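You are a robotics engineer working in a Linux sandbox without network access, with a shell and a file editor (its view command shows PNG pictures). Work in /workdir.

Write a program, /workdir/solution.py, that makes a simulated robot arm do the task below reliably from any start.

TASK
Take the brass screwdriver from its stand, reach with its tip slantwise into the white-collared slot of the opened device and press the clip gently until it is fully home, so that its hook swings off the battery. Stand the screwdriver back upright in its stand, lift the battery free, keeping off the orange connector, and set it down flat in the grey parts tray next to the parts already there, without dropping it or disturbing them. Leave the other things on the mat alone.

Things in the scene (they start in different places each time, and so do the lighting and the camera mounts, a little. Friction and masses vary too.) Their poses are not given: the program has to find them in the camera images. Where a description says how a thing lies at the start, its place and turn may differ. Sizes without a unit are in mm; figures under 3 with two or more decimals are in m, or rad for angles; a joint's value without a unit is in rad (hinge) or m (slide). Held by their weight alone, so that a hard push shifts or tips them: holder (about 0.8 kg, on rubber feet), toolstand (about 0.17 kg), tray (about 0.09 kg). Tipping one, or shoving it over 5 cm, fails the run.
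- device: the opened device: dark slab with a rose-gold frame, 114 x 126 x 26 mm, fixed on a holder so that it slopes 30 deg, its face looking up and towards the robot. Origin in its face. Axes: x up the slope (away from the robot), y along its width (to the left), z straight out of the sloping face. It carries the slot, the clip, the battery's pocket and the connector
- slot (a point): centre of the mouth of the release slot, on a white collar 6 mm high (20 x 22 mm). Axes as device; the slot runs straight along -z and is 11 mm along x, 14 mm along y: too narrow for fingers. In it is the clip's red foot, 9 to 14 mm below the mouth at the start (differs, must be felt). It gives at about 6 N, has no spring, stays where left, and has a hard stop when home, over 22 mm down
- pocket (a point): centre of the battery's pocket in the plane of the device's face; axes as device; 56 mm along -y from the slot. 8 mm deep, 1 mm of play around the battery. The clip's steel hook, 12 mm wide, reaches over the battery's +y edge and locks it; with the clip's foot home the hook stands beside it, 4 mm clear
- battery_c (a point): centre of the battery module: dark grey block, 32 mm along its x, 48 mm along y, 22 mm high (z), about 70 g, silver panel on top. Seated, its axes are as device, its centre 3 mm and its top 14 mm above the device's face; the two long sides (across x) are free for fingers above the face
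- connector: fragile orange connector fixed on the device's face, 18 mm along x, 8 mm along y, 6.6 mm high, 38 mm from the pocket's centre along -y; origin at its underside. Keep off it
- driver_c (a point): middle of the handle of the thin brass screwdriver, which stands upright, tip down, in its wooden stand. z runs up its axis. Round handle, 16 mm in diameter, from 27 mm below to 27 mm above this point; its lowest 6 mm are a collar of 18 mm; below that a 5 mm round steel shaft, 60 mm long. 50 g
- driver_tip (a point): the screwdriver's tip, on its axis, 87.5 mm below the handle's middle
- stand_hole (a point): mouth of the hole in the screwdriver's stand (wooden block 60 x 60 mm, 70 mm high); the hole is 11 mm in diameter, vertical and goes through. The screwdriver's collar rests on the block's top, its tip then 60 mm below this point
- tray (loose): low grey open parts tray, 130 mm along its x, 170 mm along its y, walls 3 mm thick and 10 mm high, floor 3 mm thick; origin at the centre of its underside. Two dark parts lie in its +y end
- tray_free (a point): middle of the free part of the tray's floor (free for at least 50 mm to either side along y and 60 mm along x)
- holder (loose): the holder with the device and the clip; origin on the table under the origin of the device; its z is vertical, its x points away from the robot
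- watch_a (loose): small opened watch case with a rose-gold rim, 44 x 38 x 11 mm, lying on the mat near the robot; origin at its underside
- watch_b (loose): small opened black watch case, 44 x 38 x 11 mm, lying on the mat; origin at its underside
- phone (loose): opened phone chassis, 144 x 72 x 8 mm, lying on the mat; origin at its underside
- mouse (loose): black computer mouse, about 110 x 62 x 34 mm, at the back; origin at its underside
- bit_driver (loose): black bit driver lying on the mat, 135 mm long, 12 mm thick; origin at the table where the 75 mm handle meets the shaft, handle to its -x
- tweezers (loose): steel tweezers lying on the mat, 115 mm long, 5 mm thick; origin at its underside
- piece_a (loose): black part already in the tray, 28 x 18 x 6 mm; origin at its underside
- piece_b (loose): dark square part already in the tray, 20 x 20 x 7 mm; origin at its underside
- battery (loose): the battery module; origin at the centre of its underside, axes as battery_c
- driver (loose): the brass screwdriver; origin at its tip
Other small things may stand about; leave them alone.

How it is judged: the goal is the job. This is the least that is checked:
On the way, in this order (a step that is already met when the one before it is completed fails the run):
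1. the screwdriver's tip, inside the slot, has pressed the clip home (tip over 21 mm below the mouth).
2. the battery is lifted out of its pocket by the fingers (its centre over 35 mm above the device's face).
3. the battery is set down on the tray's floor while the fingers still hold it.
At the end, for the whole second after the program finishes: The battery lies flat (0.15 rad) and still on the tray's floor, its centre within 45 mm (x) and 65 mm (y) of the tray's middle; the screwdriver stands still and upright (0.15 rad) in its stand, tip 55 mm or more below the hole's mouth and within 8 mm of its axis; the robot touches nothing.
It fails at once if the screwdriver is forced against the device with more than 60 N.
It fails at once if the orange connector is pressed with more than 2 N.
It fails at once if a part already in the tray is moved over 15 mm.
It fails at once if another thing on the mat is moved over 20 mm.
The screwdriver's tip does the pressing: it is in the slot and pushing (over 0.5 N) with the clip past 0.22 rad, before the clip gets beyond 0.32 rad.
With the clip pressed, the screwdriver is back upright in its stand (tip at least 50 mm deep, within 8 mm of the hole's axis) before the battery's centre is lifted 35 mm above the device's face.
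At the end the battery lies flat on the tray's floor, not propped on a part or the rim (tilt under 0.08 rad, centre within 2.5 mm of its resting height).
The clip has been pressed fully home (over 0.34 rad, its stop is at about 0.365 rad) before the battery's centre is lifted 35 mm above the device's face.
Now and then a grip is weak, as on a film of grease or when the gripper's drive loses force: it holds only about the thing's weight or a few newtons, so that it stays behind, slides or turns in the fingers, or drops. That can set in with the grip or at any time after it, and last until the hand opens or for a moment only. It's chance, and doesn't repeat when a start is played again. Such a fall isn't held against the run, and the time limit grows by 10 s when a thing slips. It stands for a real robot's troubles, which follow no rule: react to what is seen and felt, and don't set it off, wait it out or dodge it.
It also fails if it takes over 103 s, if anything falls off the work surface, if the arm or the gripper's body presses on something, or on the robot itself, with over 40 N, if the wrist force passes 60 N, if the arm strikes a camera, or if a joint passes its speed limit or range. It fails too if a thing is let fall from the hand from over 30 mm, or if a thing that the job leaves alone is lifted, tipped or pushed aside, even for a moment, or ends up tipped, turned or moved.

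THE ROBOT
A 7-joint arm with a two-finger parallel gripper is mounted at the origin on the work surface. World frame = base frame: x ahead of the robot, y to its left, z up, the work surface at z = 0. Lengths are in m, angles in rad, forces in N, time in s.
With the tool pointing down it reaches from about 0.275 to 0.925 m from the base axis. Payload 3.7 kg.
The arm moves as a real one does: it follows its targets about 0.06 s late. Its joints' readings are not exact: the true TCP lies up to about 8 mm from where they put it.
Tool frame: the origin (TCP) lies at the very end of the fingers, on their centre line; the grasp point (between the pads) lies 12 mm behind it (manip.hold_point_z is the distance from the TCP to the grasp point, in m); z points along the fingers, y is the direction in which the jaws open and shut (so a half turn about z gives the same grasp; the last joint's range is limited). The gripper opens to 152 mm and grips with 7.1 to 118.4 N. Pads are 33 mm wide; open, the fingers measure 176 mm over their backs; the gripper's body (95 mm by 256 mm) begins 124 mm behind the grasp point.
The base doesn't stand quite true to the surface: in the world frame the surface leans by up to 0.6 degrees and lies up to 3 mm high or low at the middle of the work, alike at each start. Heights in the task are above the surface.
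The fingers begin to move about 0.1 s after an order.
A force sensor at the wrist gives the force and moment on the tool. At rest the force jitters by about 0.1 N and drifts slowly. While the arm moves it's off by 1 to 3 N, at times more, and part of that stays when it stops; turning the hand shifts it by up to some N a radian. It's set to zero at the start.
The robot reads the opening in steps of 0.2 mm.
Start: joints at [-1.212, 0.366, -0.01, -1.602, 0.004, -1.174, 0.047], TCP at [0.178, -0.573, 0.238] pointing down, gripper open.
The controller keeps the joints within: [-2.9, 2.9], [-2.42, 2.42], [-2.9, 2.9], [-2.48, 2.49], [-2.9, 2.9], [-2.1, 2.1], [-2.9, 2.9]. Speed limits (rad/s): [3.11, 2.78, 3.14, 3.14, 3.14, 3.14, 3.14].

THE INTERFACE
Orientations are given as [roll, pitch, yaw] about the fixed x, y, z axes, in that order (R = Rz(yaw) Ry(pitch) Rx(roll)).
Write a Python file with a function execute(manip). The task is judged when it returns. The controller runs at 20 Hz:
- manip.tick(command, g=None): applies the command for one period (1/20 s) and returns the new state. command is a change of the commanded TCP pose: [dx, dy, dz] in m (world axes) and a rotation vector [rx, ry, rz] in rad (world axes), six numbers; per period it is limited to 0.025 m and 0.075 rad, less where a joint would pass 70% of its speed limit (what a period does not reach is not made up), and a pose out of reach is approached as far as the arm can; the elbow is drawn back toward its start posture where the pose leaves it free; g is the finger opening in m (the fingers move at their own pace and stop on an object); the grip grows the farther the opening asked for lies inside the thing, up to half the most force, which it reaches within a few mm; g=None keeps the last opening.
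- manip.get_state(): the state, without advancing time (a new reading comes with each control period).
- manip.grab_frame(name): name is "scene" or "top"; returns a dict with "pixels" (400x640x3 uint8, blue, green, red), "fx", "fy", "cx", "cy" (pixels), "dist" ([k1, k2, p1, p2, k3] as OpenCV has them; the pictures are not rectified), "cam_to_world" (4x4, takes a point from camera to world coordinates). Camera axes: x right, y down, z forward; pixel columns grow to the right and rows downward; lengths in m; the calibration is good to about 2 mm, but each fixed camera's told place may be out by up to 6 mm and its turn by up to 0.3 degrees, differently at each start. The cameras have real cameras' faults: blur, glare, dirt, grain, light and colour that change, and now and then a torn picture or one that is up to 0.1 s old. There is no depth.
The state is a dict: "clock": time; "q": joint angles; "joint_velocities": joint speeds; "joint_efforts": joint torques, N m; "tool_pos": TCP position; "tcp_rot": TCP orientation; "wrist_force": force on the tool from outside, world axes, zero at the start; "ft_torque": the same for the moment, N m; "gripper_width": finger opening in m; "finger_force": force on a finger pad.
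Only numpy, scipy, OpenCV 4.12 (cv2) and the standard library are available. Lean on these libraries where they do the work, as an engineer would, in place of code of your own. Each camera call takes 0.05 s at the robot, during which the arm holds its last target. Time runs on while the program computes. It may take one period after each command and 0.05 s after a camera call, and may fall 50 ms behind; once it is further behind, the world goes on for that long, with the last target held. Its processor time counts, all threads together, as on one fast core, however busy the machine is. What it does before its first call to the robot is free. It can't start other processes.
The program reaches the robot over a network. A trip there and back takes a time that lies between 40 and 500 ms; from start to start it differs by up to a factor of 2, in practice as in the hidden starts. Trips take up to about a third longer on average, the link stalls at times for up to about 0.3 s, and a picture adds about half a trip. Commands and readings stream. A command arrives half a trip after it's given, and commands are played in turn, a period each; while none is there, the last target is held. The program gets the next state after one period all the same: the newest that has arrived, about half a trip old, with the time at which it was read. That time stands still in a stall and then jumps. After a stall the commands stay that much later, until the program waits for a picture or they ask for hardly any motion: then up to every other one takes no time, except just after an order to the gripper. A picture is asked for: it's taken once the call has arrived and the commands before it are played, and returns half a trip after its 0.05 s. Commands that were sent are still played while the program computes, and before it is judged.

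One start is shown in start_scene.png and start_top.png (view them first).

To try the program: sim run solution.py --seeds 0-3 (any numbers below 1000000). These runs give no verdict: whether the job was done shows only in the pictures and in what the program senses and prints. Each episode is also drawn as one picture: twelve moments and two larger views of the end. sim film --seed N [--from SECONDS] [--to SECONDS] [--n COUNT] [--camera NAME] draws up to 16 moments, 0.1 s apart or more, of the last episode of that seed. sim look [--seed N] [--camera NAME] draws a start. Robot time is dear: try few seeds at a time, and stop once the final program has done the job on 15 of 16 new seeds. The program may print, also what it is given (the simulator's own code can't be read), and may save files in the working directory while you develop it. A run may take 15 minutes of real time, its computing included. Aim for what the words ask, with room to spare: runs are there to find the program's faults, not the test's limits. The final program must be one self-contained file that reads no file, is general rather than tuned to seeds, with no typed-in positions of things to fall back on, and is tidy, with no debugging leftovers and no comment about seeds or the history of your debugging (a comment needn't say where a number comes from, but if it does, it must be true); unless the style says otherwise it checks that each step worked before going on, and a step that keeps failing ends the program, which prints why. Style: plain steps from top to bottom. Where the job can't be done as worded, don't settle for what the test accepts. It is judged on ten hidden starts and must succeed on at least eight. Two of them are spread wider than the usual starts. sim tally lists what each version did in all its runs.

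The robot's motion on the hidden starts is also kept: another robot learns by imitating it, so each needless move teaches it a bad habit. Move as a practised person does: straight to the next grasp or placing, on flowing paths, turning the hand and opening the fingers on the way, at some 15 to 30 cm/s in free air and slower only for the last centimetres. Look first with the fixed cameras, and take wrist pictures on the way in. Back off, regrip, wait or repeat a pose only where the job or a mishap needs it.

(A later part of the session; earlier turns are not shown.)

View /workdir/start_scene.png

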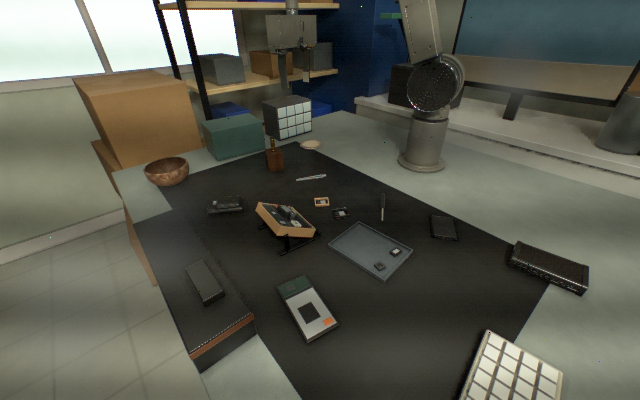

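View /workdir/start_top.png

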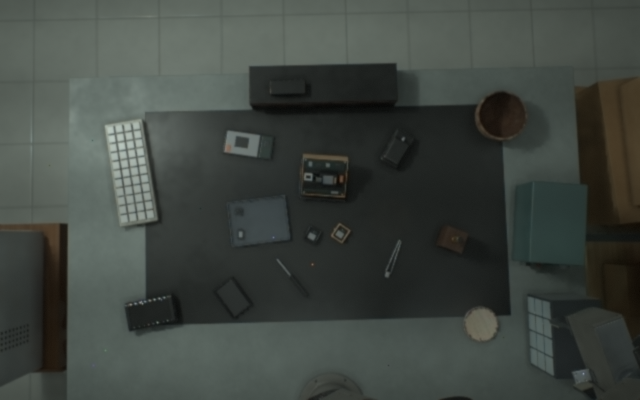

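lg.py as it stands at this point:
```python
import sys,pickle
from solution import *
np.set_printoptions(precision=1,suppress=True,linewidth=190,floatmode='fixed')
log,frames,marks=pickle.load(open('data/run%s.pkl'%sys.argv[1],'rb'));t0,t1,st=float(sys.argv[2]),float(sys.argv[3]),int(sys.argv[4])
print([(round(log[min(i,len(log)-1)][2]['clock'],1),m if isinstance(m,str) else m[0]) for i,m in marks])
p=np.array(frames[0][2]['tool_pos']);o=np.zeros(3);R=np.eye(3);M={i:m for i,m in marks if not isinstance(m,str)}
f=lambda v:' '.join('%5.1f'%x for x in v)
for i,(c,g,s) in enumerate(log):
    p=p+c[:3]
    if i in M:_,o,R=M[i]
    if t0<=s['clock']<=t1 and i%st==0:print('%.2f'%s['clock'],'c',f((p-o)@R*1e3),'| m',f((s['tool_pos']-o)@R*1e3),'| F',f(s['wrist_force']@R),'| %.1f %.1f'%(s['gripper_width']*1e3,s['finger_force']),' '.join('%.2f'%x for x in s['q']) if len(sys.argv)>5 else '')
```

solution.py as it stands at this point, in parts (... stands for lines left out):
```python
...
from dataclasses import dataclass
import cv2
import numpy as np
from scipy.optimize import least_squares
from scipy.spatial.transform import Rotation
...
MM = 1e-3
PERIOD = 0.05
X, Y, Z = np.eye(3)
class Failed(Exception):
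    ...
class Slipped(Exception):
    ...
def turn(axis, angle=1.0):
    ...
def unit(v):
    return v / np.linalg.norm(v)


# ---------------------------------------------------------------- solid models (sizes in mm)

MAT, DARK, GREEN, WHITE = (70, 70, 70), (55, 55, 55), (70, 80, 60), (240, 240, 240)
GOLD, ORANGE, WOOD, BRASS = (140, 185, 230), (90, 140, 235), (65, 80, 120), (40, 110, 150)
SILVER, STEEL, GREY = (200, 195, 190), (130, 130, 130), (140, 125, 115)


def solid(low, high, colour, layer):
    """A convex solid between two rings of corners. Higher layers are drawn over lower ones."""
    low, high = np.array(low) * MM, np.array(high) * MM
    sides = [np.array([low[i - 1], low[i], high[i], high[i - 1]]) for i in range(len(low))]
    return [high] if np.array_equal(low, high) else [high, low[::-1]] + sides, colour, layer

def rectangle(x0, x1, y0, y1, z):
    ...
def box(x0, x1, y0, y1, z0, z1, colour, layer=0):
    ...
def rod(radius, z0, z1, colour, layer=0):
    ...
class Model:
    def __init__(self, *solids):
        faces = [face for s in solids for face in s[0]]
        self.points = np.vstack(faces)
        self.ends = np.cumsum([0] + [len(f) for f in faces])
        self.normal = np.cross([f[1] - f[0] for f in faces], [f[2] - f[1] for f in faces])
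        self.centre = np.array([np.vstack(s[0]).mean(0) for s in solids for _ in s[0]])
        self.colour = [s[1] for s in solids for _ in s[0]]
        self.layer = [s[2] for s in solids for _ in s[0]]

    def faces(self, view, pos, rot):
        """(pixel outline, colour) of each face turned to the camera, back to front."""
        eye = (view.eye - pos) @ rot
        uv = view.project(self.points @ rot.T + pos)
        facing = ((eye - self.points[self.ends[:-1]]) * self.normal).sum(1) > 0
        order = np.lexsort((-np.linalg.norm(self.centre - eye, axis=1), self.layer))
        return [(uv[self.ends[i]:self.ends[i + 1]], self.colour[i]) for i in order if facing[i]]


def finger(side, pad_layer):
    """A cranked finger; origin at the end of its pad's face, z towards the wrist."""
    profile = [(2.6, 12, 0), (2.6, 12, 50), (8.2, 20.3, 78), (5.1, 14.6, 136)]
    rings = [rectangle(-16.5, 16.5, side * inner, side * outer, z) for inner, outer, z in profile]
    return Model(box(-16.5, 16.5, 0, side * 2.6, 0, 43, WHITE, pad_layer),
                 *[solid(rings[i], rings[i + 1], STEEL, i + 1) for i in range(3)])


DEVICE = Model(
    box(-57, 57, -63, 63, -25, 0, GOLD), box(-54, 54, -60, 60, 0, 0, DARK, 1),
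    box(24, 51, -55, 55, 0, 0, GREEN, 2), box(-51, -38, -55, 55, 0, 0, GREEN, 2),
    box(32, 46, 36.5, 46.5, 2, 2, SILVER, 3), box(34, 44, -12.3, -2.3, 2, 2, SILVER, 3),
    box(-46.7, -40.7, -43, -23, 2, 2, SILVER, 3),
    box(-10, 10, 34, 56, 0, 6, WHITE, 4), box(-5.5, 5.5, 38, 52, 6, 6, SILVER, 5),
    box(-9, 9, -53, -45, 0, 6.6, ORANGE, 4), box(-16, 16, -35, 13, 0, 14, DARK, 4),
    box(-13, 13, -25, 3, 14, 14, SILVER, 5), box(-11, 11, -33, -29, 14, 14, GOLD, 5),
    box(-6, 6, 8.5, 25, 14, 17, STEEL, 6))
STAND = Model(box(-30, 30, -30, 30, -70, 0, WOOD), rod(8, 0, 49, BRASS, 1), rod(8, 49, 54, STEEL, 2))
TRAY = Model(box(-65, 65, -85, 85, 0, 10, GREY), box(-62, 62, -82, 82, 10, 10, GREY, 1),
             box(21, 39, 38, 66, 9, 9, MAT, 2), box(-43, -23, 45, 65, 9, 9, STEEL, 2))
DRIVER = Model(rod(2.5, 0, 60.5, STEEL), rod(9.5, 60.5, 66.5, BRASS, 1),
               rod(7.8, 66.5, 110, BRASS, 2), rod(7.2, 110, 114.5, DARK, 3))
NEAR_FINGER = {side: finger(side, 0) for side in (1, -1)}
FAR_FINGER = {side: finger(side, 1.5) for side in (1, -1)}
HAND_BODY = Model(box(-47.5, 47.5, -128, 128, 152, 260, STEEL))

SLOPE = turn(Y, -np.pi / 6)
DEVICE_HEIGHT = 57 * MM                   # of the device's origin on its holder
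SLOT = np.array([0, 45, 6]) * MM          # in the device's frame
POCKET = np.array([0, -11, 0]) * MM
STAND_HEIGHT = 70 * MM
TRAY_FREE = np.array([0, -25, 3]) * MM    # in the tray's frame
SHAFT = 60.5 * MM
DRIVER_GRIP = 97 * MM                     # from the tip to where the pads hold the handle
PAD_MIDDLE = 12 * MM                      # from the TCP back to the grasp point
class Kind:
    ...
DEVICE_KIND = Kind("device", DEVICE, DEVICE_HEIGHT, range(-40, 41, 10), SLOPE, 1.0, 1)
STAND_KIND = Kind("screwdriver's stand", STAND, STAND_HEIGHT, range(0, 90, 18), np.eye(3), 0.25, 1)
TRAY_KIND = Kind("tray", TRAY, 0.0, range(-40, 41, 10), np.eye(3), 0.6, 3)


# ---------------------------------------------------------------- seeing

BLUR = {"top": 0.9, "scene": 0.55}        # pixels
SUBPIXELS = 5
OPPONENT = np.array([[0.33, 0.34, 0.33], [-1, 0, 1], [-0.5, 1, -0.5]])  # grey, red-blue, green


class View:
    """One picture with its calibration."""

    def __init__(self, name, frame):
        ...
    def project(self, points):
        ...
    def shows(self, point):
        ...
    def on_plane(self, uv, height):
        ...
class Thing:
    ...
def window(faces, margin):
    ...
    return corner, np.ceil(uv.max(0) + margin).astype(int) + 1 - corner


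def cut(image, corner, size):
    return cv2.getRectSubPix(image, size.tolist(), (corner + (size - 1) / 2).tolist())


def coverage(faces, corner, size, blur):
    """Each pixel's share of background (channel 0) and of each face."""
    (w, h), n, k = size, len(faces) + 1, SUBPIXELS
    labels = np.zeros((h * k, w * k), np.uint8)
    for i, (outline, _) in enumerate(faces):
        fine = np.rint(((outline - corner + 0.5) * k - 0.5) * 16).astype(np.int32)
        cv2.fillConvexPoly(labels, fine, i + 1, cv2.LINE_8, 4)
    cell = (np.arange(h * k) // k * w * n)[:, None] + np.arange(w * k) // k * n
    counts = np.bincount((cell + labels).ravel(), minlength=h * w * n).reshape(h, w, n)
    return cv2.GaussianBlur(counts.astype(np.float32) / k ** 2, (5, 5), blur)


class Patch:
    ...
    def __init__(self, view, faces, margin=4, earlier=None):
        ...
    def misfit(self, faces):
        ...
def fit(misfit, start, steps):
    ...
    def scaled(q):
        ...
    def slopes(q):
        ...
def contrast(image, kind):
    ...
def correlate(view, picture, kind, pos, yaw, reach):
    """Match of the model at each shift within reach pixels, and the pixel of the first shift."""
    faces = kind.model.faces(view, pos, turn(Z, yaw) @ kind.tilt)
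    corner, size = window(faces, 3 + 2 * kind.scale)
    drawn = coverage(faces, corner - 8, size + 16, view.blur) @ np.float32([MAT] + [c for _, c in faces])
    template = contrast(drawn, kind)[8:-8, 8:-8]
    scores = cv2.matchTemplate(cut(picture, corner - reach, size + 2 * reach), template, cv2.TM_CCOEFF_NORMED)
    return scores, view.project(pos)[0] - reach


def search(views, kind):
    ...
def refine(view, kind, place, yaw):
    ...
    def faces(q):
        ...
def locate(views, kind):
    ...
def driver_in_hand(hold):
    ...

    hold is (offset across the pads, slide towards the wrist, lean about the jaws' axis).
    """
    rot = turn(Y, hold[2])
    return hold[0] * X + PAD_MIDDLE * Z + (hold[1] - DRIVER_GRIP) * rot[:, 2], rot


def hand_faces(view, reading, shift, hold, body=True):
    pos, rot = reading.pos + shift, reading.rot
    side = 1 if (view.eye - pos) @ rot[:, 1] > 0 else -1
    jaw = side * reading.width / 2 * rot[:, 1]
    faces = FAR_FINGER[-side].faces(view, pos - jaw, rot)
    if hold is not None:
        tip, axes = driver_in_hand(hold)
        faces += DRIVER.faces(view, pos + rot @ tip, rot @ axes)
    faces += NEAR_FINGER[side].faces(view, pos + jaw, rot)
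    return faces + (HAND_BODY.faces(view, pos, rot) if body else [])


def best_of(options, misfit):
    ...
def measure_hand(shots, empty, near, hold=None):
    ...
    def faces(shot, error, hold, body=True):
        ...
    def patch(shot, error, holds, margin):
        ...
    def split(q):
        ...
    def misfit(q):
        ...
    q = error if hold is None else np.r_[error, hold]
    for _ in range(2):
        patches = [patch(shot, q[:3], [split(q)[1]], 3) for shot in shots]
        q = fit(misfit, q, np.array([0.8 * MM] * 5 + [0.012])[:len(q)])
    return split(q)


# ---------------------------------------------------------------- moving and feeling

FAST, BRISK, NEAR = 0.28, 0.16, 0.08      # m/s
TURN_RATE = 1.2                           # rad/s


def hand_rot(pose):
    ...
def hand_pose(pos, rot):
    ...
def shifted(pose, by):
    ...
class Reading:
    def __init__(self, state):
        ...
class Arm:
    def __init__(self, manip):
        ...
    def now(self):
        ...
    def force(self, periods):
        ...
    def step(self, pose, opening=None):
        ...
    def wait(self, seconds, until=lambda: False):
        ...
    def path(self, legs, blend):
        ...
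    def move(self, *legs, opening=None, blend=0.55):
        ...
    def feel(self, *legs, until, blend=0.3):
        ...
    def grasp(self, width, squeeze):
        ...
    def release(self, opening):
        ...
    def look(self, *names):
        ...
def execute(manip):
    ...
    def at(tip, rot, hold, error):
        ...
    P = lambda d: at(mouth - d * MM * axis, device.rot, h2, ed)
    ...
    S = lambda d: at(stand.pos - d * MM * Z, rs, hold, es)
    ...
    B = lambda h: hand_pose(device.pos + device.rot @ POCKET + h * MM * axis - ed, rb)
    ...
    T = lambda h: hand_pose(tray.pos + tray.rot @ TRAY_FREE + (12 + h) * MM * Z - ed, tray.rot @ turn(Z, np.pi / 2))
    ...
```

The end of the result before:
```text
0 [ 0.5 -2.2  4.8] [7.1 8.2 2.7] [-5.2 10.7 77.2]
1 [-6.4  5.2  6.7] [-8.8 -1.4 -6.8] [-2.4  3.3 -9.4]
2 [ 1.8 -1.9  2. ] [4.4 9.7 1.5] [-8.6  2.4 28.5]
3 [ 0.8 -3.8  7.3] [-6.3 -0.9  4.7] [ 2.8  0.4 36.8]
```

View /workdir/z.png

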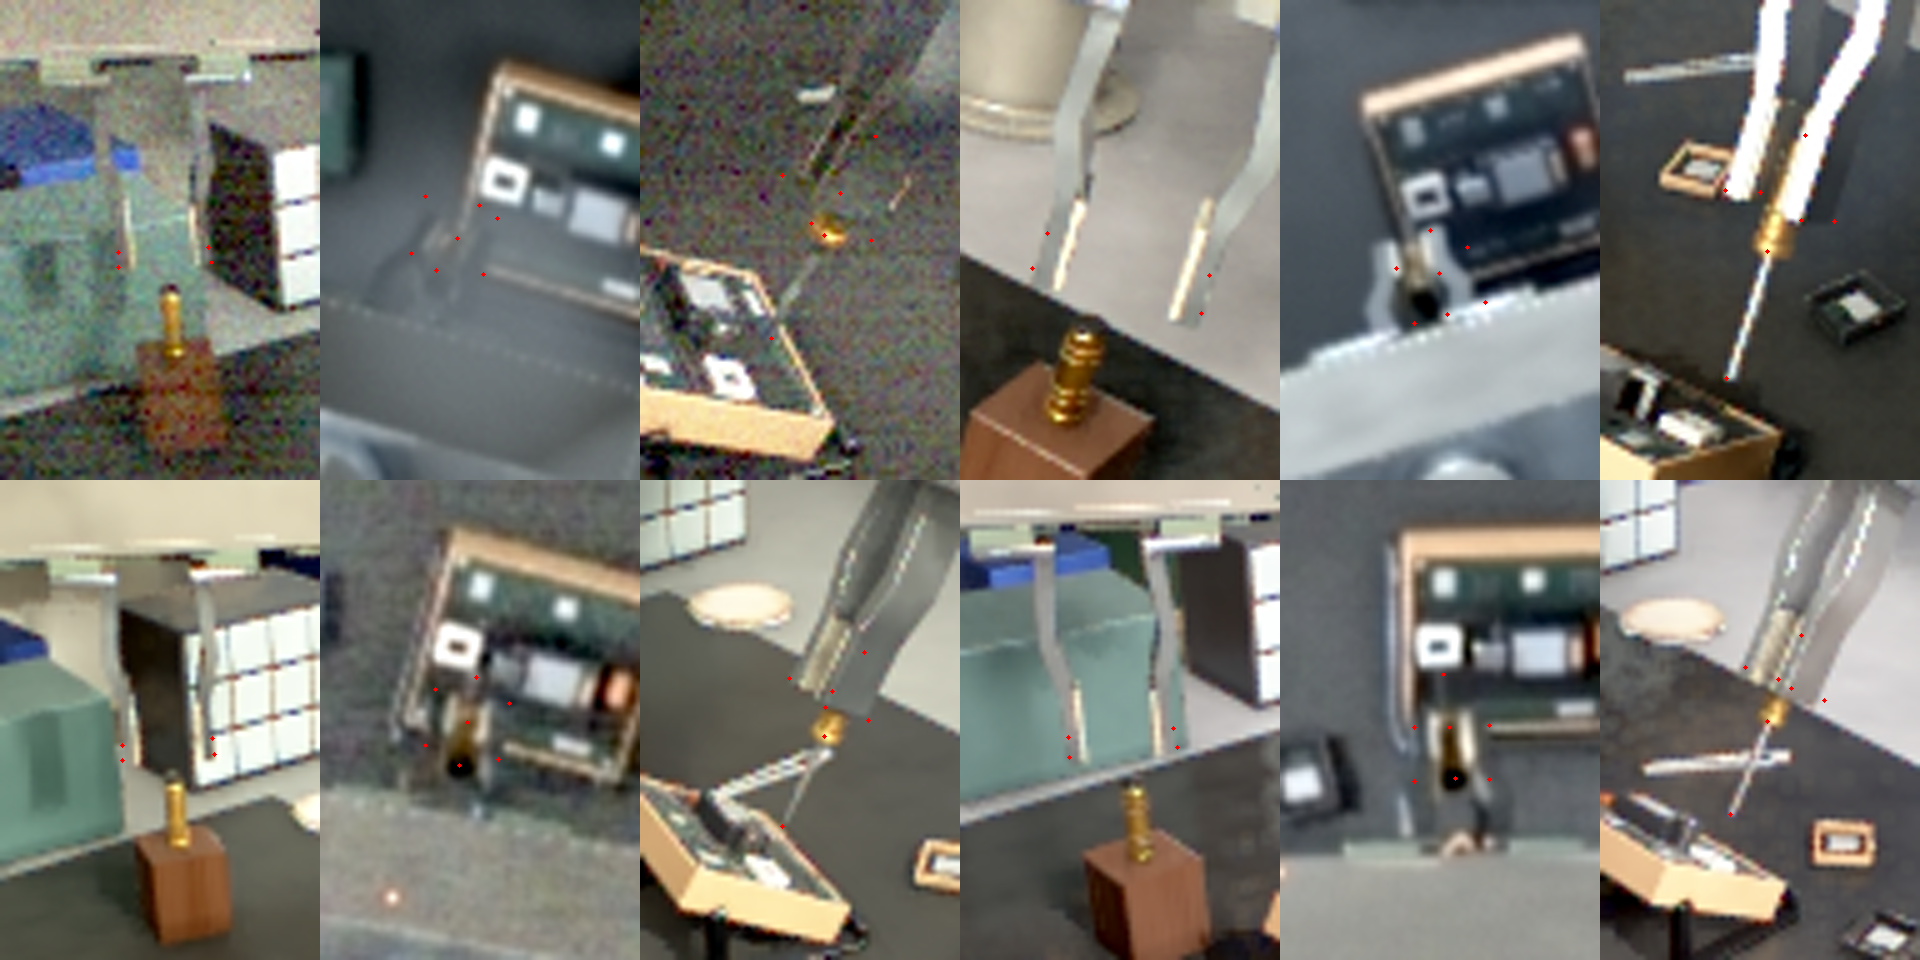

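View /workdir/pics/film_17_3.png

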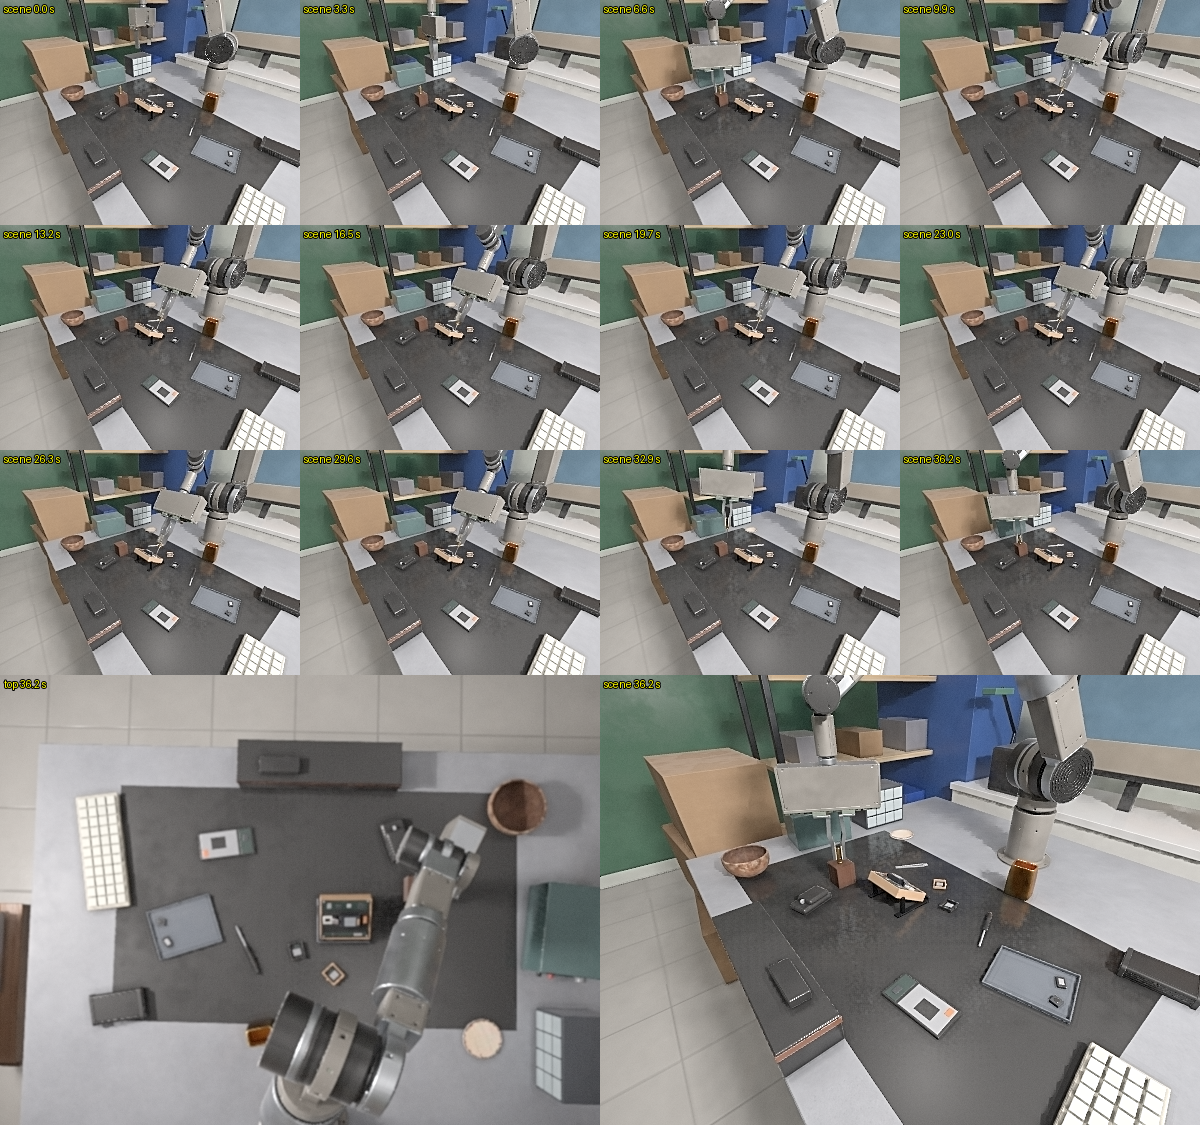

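```bash
cd /workdir; export OPENBLAS_NUM_THREADS=1; python3 -c "
import pickle,numpy as np
np.set_printoptions(precision=1,suppress=True)
for sd in range(4):
  log,fr,m=pickle.load(open('data/run%d.pkl'%sd,'rb'))
  for n,f,s,i in fr[2:]: print(sd,n,log[i-1][2]['clock'],s['clock'],log[i][2]['clock'],(s['tool_pos']-log[i][2]['tool_pos'])*1e3,(log[i-1][2]['tool_pos']-log[i][2]['tool_pos'])*1e3)
"; python3 lg.py 0 37 39.3 2;python3 lg.py 0 42 44.5 3; python3 lg.py 0 46.3 49 3
```

```text
0 scene 4.1917 4.6167 4.7917 [-0.4 -0.5  0.5] [-5.6  0.1  3. ]
0 top 10.4333 10.85 12.9833 [ 0.6 -2.2  0.8] [-3.1  4.8  3.6]
0 scene 10.4333 11.1917 12.9833 [ 0.5 -2.1  0.1] [-3.1  4.8  3.6]
1 scene 5.625 6.25 6.4583 [ 0.4 -0.4  0.3] [ -7.6 -20.8   4. ]
1 top 11.0667 11.7583 14.025 [0.9 2.5 2. ] [-7.  -2.  33.1]
1 scene 11.0667 12.2583 14.025 [-0.3  2.1 -0.1] [-7.  -2.  33.1]
2 scene 4.9083 5.5417 5.7083 [-1.2  0.1 -0.6] [ -5.7 -10.5   8.8]
2 top 10.7167 11.3083 12.7667 [ 1.7 -0.3  2. ] [-1.4  1.1 17.7]
2 scene 10.7167 11.7833 12.7667 [-0.2 -0.4 -0. ] [-1.4  1.1 17.7]
3 scene 4.425 4.9 5.0833 [ 0.1 -0.5  0.5] [-6.  -3.9  3.6]
3 top 9.8417 10.2917 11.7 [0.  0.2 1.1] [-0.7  1.6  9.5]
3 scene 9.8417 10.7167 11.7 [-0.  0.  0.] [-0.7  1.6  9.5]
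[(4.8, 'grasp'), (13.0, 'press'), (13.0, 'frame'), (35.2, 'frame'), (42.2, 'frame'), (46.3, 'frame')]
37.06 c  -0.0   0.0 -51.2 | m  -0.4  -0.4 -19.9 | F  -6.1   0.2  -0.3 | 15.2 32.6 
37.17 c  -0.0   0.0 -56.2 | m  -0.4  -0.1 -29.3 | F  -6.3   0.7  -0.2 | 15.2 32.7 
37.25 c  -0.0   0.0 -57.7 | m  -0.4  -0.1 -35.1 | F  -6.2   0.6  -0.1 | 15.2 32.7 
37.38 c  -0.0   0.0 -58.3 | m  -0.4  -0.2 -44.3 | F  -5.3   0.1   0.3 | 15.2 32.7 
37.48 c  -0.0   0.0 -58.9 | m  -0.4  -0.1 -51.5 | F  -6.3   0.8  -1.5 | 15.2 32.7 
37.58 c  -0.0   0.0 -59.5 | m  -0.3   0.2 -56.8 | F  -5.9   0.7  -1.8 | 15.2 32.7 
37.68 c  -0.0   0.0 -60.1 | m  -0.2   0.0 -57.9 | F  -5.9   1.0  -0.4 | 15.2 32.7 
37.78 c  -0.0   0.0 -60.6 | m  -0.2  -0.3 -58.0 | F  -5.6   0.6  -0.3 | 15.2 32.7 
37.88 c  -0.0   0.0 -61.2 | m  -0.6  -0.4 -58.1 | F  -6.0   1.1  -0.2 | 15.2 32.7 
37.98 c  -0.0   0.0 -61.8 | m  -0.6  -0.4 -58.4 | F  -5.7   0.6  -0.5 | 15.2 32.6 
38.06 c  -0.0   0.0 -62.4 | m  -0.5  -0.5 -58.6 | F  -5.3   1.1  -0.6 | 15.2 32.6 
38.17 c  -0.0   0.0 -63.0 | m  -0.5  -0.5 -59.3 | F  -5.9   0.8   0.1 | 15.2 32.6 
38.25 c  -0.0   0.0 -63.5 | m  -0.4  -0.3 -60.3 | F  -6.2   0.7  -0.4 | 15.2 32.6 
38.38 c  -0.0   0.0 -62.2 | m  -0.5  -0.5 -60.6 | F  -4.5   1.6  12.2 | 15.2 32.6 
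38.47 c  -0.0   0.0 -60.6 | m  -0.6  -0.5 -60.6 | F  -4.2   2.7  12.9 | 15.2 32.6 
38.54 c  -0.0   0.0 -60.6 | m  -0.7  -0.9 -60.7 | F  -4.5   2.4  12.7 | 15.2 32.6 
38.67 c  -0.0   0.0 -60.6 | m  -1.0  -1.4 -60.7 | F  -3.7   3.9  20.8 | 15.2 32.7 
38.77 c  -0.0   0.0 -60.6 | m  -1.0  -1.5 -60.8 | F  -3.4   4.3  24.1 | 15.2 32.7 
38.81 c  -0.0   0.0 -60.6 | m  -1.0  -1.4 -60.8 | F  -3.3   4.6  24.3 | 15.2 32.7 
38.96 c  -0.0   0.0 -60.5 | m  -0.7  -1.3 -61.2 | F  -4.6   1.6  -1.1 | 29.3 0.0 
39.08 c  -0.0   0.0 -58.1 | m  -0.6  -1.4 -61.2 | F  -5.2   1.1  -0.3 | 46.2 0.0 
39.16 c  -0.0   0.0 -49.7 | m  -0.6  -1.4 -61.2 | F  -5.3   1.1  -0.0 | 47.6 0.0 
39.26 c   0.1   0.0 -33.3 | m  -0.6  -1.5 -61.2 | F  -5.2   1.0  -0.1 | 47.9 0.0 
[(4.8, 'grasp'), (13.0, 'press'), (13.0, 'frame'), (35.2, 'frame'), (42.2, 'frame'), (46.3, 'frame')]
42.01 c 478.8  43.9 -91.7 | m 476.9  54.2 -73.7 | F  -5.7  -1.2  -1.8 | 48.0 0.0 
42.17 c 478.9  43.4 -92.6 | m 477.1  47.8 -84.1 | F  -6.0  -1.1  -0.9 | 48.0 0.0 
42.29 c  -0.0  -0.0   4.0 | m   0.6  -0.9   9.0 | F  -0.5  -5.9  -0.4 | 48.0 0.0 
42.48 c  -0.0  -0.0   4.0 | m   0.5  -0.7   5.0 | F  -0.8  -6.0  -0.4 | 48.0 0.0 
42.59 c  -0.0  -0.0   4.0 | m   0.6  -0.4   4.5 | F  -0.9  -5.7  -0.0 | 48.0 0.0 
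42.76 c  -0.0  -0.0   4.0 | m   1.1   0.3   4.4 | F  -1.1  -5.8  -0.3 | 48.0 0.0 
42.92 c  -0.0  -0.0   4.0 | m   1.3   0.7   4.1 | F  -1.1  -5.9  -0.3 | 37.6 0.0 
43.05 c  -0.0  -0.0   4.0 | m   3.1   1.9   4.1 | F   7.7  -9.1   4.3 | 33.3 4.0 
43.23 c  -0.0  -0.0   4.0 | m   3.6   2.1   4.2 | F   3.7  -7.0   3.8 | 31.4 40.1 
43.38 c  -0.0  -0.0   4.1 | m   3.6   1.9   4.1 | F   3.3  -3.7   6.0 | 31.4 40.2 
43.52 c  -0.0  -0.0   5.5 | m   3.7   1.6   4.0 | F   1.3  -2.2  20.0 | 31.4 40.5 
43.68 c  -0.0  -0.0   9.3 | m   3.7   1.6   4.1 | F   1.5  -2.5  17.3 | 31.4 40.4 
43.77 c  -0.0  -0.0  16.8 | m   3.6   1.6   4.1 | F   2.6  -3.1  11.0 | 31.4 40.3 
43.88 c  -0.0  -0.0  31.3 | m   3.4   0.9   4.4 | F   4.5  -4.8   0.4 | 31.4 40.1 
44.12 c  -0.1   0.1  51.5 | m  -1.3  -1.8   8.2 | F   0.2  -5.4  -1.9 | 31.4 40.0 
44.24 c  -4.0   4.2  71.7 | m  -0.7  -0.7  16.1 | F  -0.7  -5.4  -2.4 | 31.4 40.1 
44.42 c -19.2  20.2  88.3 | m   2.1   1.2  37.8 | F  -2.4  -5.1  -0.8 | 31.4 40.1 
[(4.8, 'grasp'), (13.0, 'press'), (13.0, 'frame'), (35.2, 'frame'), (42.2, 'frame'), (46.3, 'frame')]
46.36 c  -0.0  -0.0   8.0 | m   1.6   0.2  21.6 | F  -2.1  -6.0  -2.6 | 31.4 40.5 
46.53 c  -0.0  -0.0   8.0 | m  -0.2  -0.2   9.2 | F  -1.5  -5.9  -1.4 | 31.4 40.5 
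46.67 c  -0.0  -0.0   8.0 | m  -1.1   0.6   7.9 | F  -1.8  -5.3  -0.9 | 31.4 40.5 
46.81 c  -0.0  -0.0   7.8 | m  -0.9  -0.2   7.2 | F  -1.7  -5.7  -0.2 | 31.4 40.5 
46.98 c  -0.0  -0.0   7.0 | m  -0.8  -1.1   6.3 | F  -1.4  -5.2  -0.7 | 31.4 40.5 
47.10 c  -0.0  -0.0   6.1 | m  -0.9  -1.4   5.8 | F  -1.6  -5.4  -0.3 | 31.4 40.5 
47.27 c  -0.0  -0.0   5.2 | m  -0.3  -1.0   6.7 | F  -1.8  -5.4  -0.4 | 31.4 40.5 
47.42 c  -0.0  -0.0   4.3 | m   0.0  -0.6   6.9 | F  -1.5  -6.0  -0.3 | 31.4 40.5 
47.56 c  -0.0  -0.0   3.4 | m   0.1  -0.5   6.4 | F  -1.5  -5.8  -0.9 | 31.4 40.5 
47.67 c  -0.0  -0.0   2.5 | m   0.2  -0.5   5.8 | F  -1.4  -5.9  -0.6 | 31.4 40.5 
47.86 c  -0.0  -0.0   1.7 | m   0.2  -0.3   5.0 | F  -1.1  -5.5  -0.5 | 31.4 40.5 
47.99 c  -0.0  -0.0   2.8 | m   0.4  -0.3   4.5 | F  -1.8  -6.0   4.6 | 31.4 40.6 
48.18 c  -0.0  -0.0   4.6 | m   0.6  -0.2   4.3 | F  -6.1  -8.0  28.0 | 31.4 40.9 
48.31 c  -0.0  -0.0   4.6 | m   0.6  -0.2   4.2 | F  -9.8  -9.8  45.4 | 31.4 41.1 
48.48 c  -0.0  -0.0   4.6 | m   0.7   0.1   5.1 | F  -1.4  -5.9  -0.4 | 31.4 40.5 
48.59 c  -0.0  -0.0   4.7 | m   0.5  -0.1   5.1 | F  -1.4  -6.1   0.4 | 41.7 0.0 
48.78 c  -0.0  -0.0   8.1 | m   0.3  -0.5   4.6 | F  -1.5  -5.4  -0.1 | 47.9 0.0 
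48.92 c  -0.0  -0.0  21.2 | m   0.3  -0.4   4.9 | F  -1.3  -5.7  -0.3 | 48.0 0.0
```

```bash
cd /workdir; export OPENBLAS_NUM_THREADS=1; cat > t8.py <<'E'
import pickle
from solution import *
shots,log,L=pickle.load(open('data/grip.pkl','rb'))
def rect(k,c,e,plane,val):
    tag,f,s,p=shots[k];v=View(['top','scene'][c],f[c]);r=Reading(s);pos=r.pos+v.rot[:,:2]@e*MM
    z,a=np.mgrid[320:100:-.5,-150:150:.5];o=np.full(z.size,val)
    P=np.c_[o,a.ravel(),z.ravel()] if plane=='x' else np.c_[a.ravel(),o,z.ravel()]
    im=cv2.remap(v.image,v.project(P*MM@r.rot.T+pos).reshape(*z.shape,2).astype('f4'),None,cv2.INTER_CUBIC)
    im[::40,::4]=(0,0,255);im[::4,20::40]=(0,0,255);im[240]=(0,255,0);im[:,300]=(0,255,0);return im
cv2.imwrite('z.png',np.vstack([np.hstack([rect(7,1,[7,.2],'x',47.5),rect(7,1,[7,.2],'x',20),rect(8,1,[6.5,1.3],'y',128)]),np.hstack([rect(9,1,[6.4,.2],'x',-47.5),rect(6,0,[2.4,8.7],'x',47.5),rect(2,1,[-2,-.9],'x',-47.5)]),np.hstack([rect(1,1,[-1.3,1],'y',128),rect(1,1,[-1.3,1],'x',47.5),rect(6,1,[-.9,.7],'y',128)])]).clip(0,255).astype('u1'))
E
python3 t8.py; sim film --seed 1 --from 14 --to 19 --n 4
```

View /workdir/z.png

```text
picture: /workdir/pics/part_0_1.png
```

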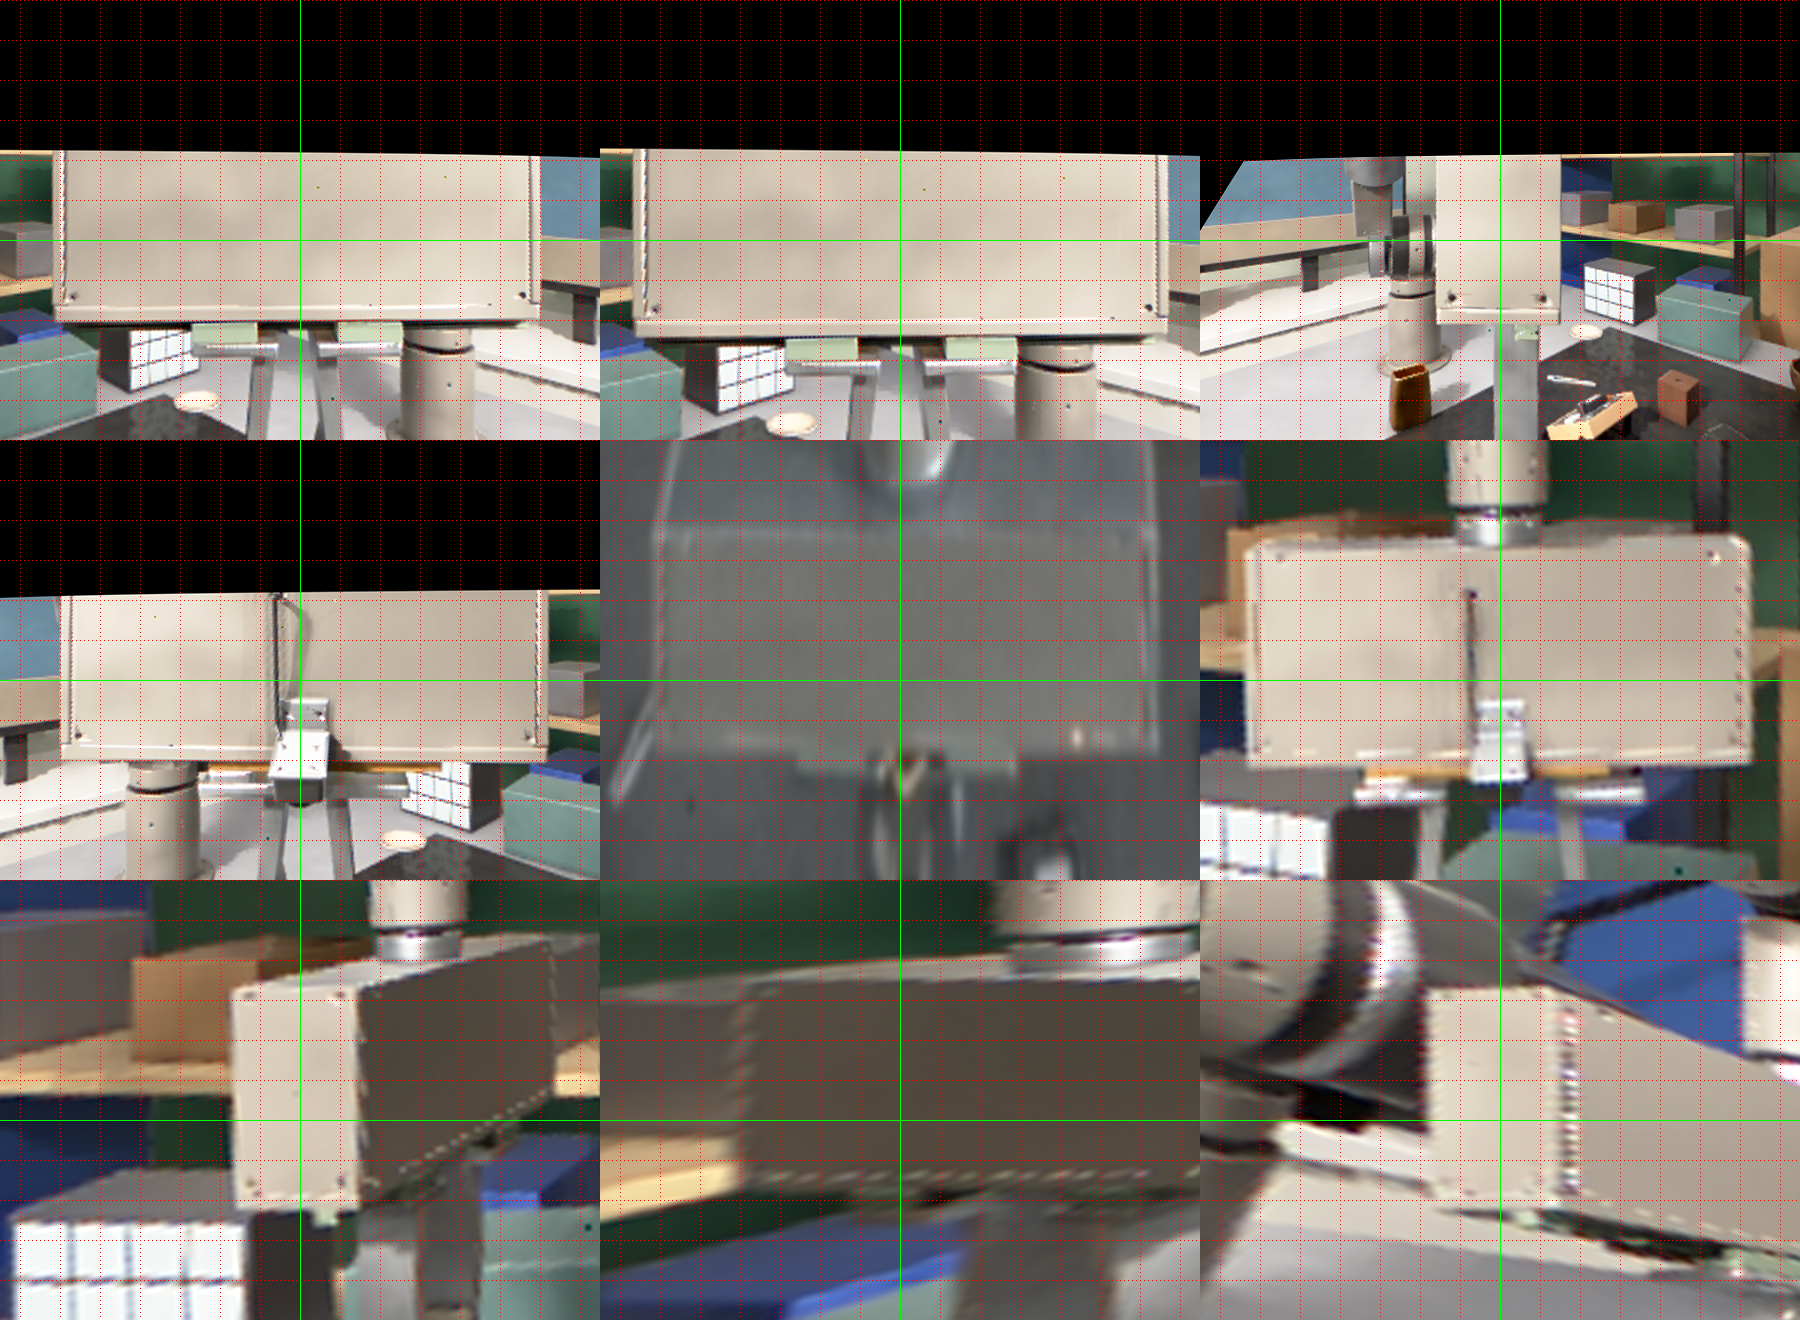

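```bash
cd /workdir; export OPENBLAS_NUM_THREADS=1; cat > ed.py <<'E'
s=open('solution.py').read()
def R(a,b):
    global s
    assert s.count(a)==1,(s.count(a),a)
    s=s.replace(a,b)
def B(a,b,new):
    global s
    i=s.index(a);j=s.index(b,i) if b else len(s)
    s=s[:i]+new+s[j:]
def W(): open('solution.py','w').write(s)
E
python3 - <<'E'
from ed import *
R("        self.colour = [s[1] for s in solids for _ in s[0]]\n","""        colours = [s[1] for s in solids for _ in s[0]]
        flat = [len(s[0]) <= 6 for s in solids for _ in s[0]]
        self.shade = [colour + tuple(np.rint(unit(normal)) * is_flat)
                      for colour, normal, is_flat in zip(colours, self.normal, flat)]
""")
R('''"""(pixel outline, colour) of each face turned to the camera, back to front."""''','''"""(pixel outline, shade) of each face turned to the camera, back to front.

        A shade is a colour followed by a direction; faces of one shade look alike.
        """''')
R("self.colour[i])","self.shade[i])")
R("box(-5.5, 5.5, 38, 52, 6, 6, SILVER, 5)","box(-5.5, 5.5, 38, 52, 6, 6, (170, 170, 170), 5)")
R("14, 14, SILVER, 5), box(-11, 11, -33, -29, 14, 14, GOLD, 5)","14, 14, PANEL, 5), box(-11, 11, -33, -29, 14, 14, COPPER, 5)")
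R("(140, 125, 115)\n","(140, 125, 115)\nPANEL, COPPER, SHADED, RIM = (205, 195, 190), (160, 180, 210), (170, 170, 170), (135, 120, 110)\n")
R("6, 6, (170, 170, 170), 5","6, 6, SHADED, 5")
R("0, 10, GREY)","0, 10, RIM)")
R("*[solid(rings[i], rings[i + 1], STEEL, i + 1) for i in range(3)])","""*[solid(rings[i], rings[i + 1], STEEL, i + 1) for i in range(3)],
                 box(-19, 19, side * 3, side * 50, 136, 141, SILVER, 4),
                 box(7, 20, side * 14, side * 50, 141, 153, GREEN, 5))""")
R("Model(box(-47.5, 47.5, -128, 128, 152, 260, STEEL))","Model(box(-31, 31, -128, 128, 156, 267, SHADED), rod(23, 267, 300, SILVER, 1))")
B('''    """Each pixel's share of''',"    cell =",'''    """Each pixel's share of background (channel 0) and of each shade, in order of first use."""
    channel = {shade: i + 1 for i, shade in enumerate(shades(faces))}
    (w, h), n, k = size, len(channel) + 1, SUBPIXELS
    labels = np.zeros((h * k, w * k), np.uint8)
    for outline, shade in faces:
        fine = np.rint(((outline - corner + 0.5) * k - 0.5) * 16).astype(np.int32)
        cv2.fillConvexPoly(labels, fine, channel[shade], cv2.LINE_8, 4)
''')
R("def coverage(",'''def shades(faces):
    return list(dict.fromkeys(shade for _, shade in faces))


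def coverage(''')
R("[c for _, c in faces]","[s[:3] for s in shades(faces)]")
R("SUBPIXELS = 5","SUBPIXELS = 4")
B("def hand_faces","# ---------------------------------------------------------------- moving",'''def hand_faces(view, pos, rot, width, hold):
    side = 1 if (view.eye - pos) @ rot[:, 1] > 0 else -1
    jaw = side * width / 2 * rot[:, 1]
    faces = FAR_FINGER[-side].faces(view, pos - jaw, rot)
    if hold is not None:
        faces += driver_faces(view, pos, rot, hold)
    return faces + NEAR_FINGER[side].faces(view, pos + jaw, rot) + HAND_BODY.faces(view, pos, rot)


def driver_faces(view, pos, rot, hold):
    tip, axes = driver_in_hand(hold)
    return DRIVER.faces(view, pos + rot @ tip, rot @ axes)


''')
W()
E
cat > t9.py <<'E'
import sys,pickle,time
from solution import *
np.set_printoptions(precision=1,suppress=True,linewidth=190)
T=[];C=[]
for sd in range(4):
    log,frames,marks=pickle.load(open('data/run%s.pkl'%sd,'rb'))
    S=[(View(n,f),Reading(s)) for n,f,s,i in frames];views=[S[0][0],S[1][0]];empty={v.name:v for v in views}
    dev,st=locate(views,DEVICE_KIND),locate(views,STAND_KIND);E=[]
    for (v,r),near,h in zip(S[2:5],(st,dev,dev),(None,np.zeros(3),np.zeros(3))):
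        ray=unit(r.pos-v.eye);a=unit(np.cross(ray,v.rot[:,1]));Bs=np.c_[a,np.cross(a,ray)]
        fc=lambda e:hand_faces(v,r.pos+near.bias[v.name]+Bs@e[:2]*MM,turn(ray,e[2]*1e-3 if len(e)>2 else 0)@r.rot,r.width,h)
        t=time.time();P=Patch(v,fc(np.zeros(2)),7,empty[v.name]);g=np.arange(-14,15,2.)
        c=np.array([[np.sqrt(1+P.misfit(fc(np.array([x,y])))**2).sum() for x in g] for y in g]);t=(time.time()-t)/225
        j,i=np.unravel_index(c.argmin(),c.shape);e0=np.array([g[i],g[j]])
        P=Patch(v,fc(e0),3,empty[v.name]);e=fit(lambda e:P.misfit(fc(e)),e0,np.array([.8,.8]));e3=fit(lambda e:P.misfit(fc(e)),np.r_[e,0],np.array([.8,.8,4]))
        print(sd,v.name,e0,e,e3,round(P.noise,1),'%.1fms'%(t*1e3));E.append((Bs,e,e3[:2]))
        C.append(cv2.resize(255*(c-c.min())/np.ptp(c),(150,150),interpolation=0))
    for k in(1,2):
      A=np.vstack([E[1][0].T,E[2][0].T]);y=np.r_[E[1][k],E[2][k]];x=np.linalg.lstsq(A,y)[0];print('   stand',E[0][0]@E[0][k],'dev',x,'res',A@x-y)
cv2.imwrite('z.png',np.hstack(C).astype('u1'))
E
python3 t9.py
```

View /workdir/z.png

```text
0 scene [2. 0.] [1.1 0.4] [1.5 0.5 4.6] 12.4 3.4ms
0 top [4. 0.] [ 4.3 -0.6] [ 4.9 -0.8 -3.3] 8.4 7.9ms
0 scene [-2. -2.] [-1.4 -2.3] [-1.9 -1.5 -5.3] 15.8 15.8ms
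   stand [ 1.1 -0.4 -0.2] dev [0.4 3.7 5.1] res [-0.3 -0.4 -0.5  0. ]
   stand [ 1.5 -0.6 -0.3] dev [0.6 4.4 4.7] res [-0.2 -0.2 -0.3  0. ]
1 scene [-6.  4.] [-5.9  4.2] [-6.1  4.4 -2.5] 11.3 23.8ms
1 top [10. -2.] [ 9.7 -2.7] [10.2 -2.6 -8.2] 8.0 7.1ms
1 scene [-4.  4.] [-4.4  4.5] [-5.   4.7 -5.3] 14.0 18.3ms
   stand [-1.4  6.8 -2.1] dev [2.8 9.7 0.9] res [ 0.  0.  0. -0.]
   stand [-1.5  7.1 -2.2] dev [ 2.6 10.2  0.8] res [ 0.1  0.1  0.2 -0. ]
2 scene [2. 6.] [1.7 6.3] [ 3.3  5.8 12.4] 10.9 5.8ms
2 top [10. -4.] [ 9.6 -4.2] [ 9.4 -4.5 -2.8] 8.4 8.6ms
2 scene [0. 6.] [0.1 5.3] [ 0.1  5.4 -1.1] 14.9 8.5ms
   stand [ 3.   0.6 -5.8] dev [ 5.3  8.5 -1.2] res [-1.2 -1.2 -1.7  0.1]
   stand [ 4.2 -0.3 -5.2] dev [ 5.5  8.4 -1.3] res [-1.  -1.  -1.4  0.1]
3 scene [2. 0.] [ 2.  -0.2] [3.2 0.  9. ] 11.7 6.0ms
3 top [2. 0.] [ 1.8 -0.7] [ 1.3 -0.5  8.5] 8.1 7.9ms
3 scene [0. 0.] [0.4 0.7] [0.6 0.7 1.5] 15.4 8.4ms
   stand [ 1.7 -1.   0.4] dev [1.1 1.4 0. ] res [-0.4 -0.4 -0.6  0. ]
   stand [ 2.8 -1.5  0.4] dev [ 0.9  1.  -0.2] res [-0.4 -0.4 -0.6  0. ]
```

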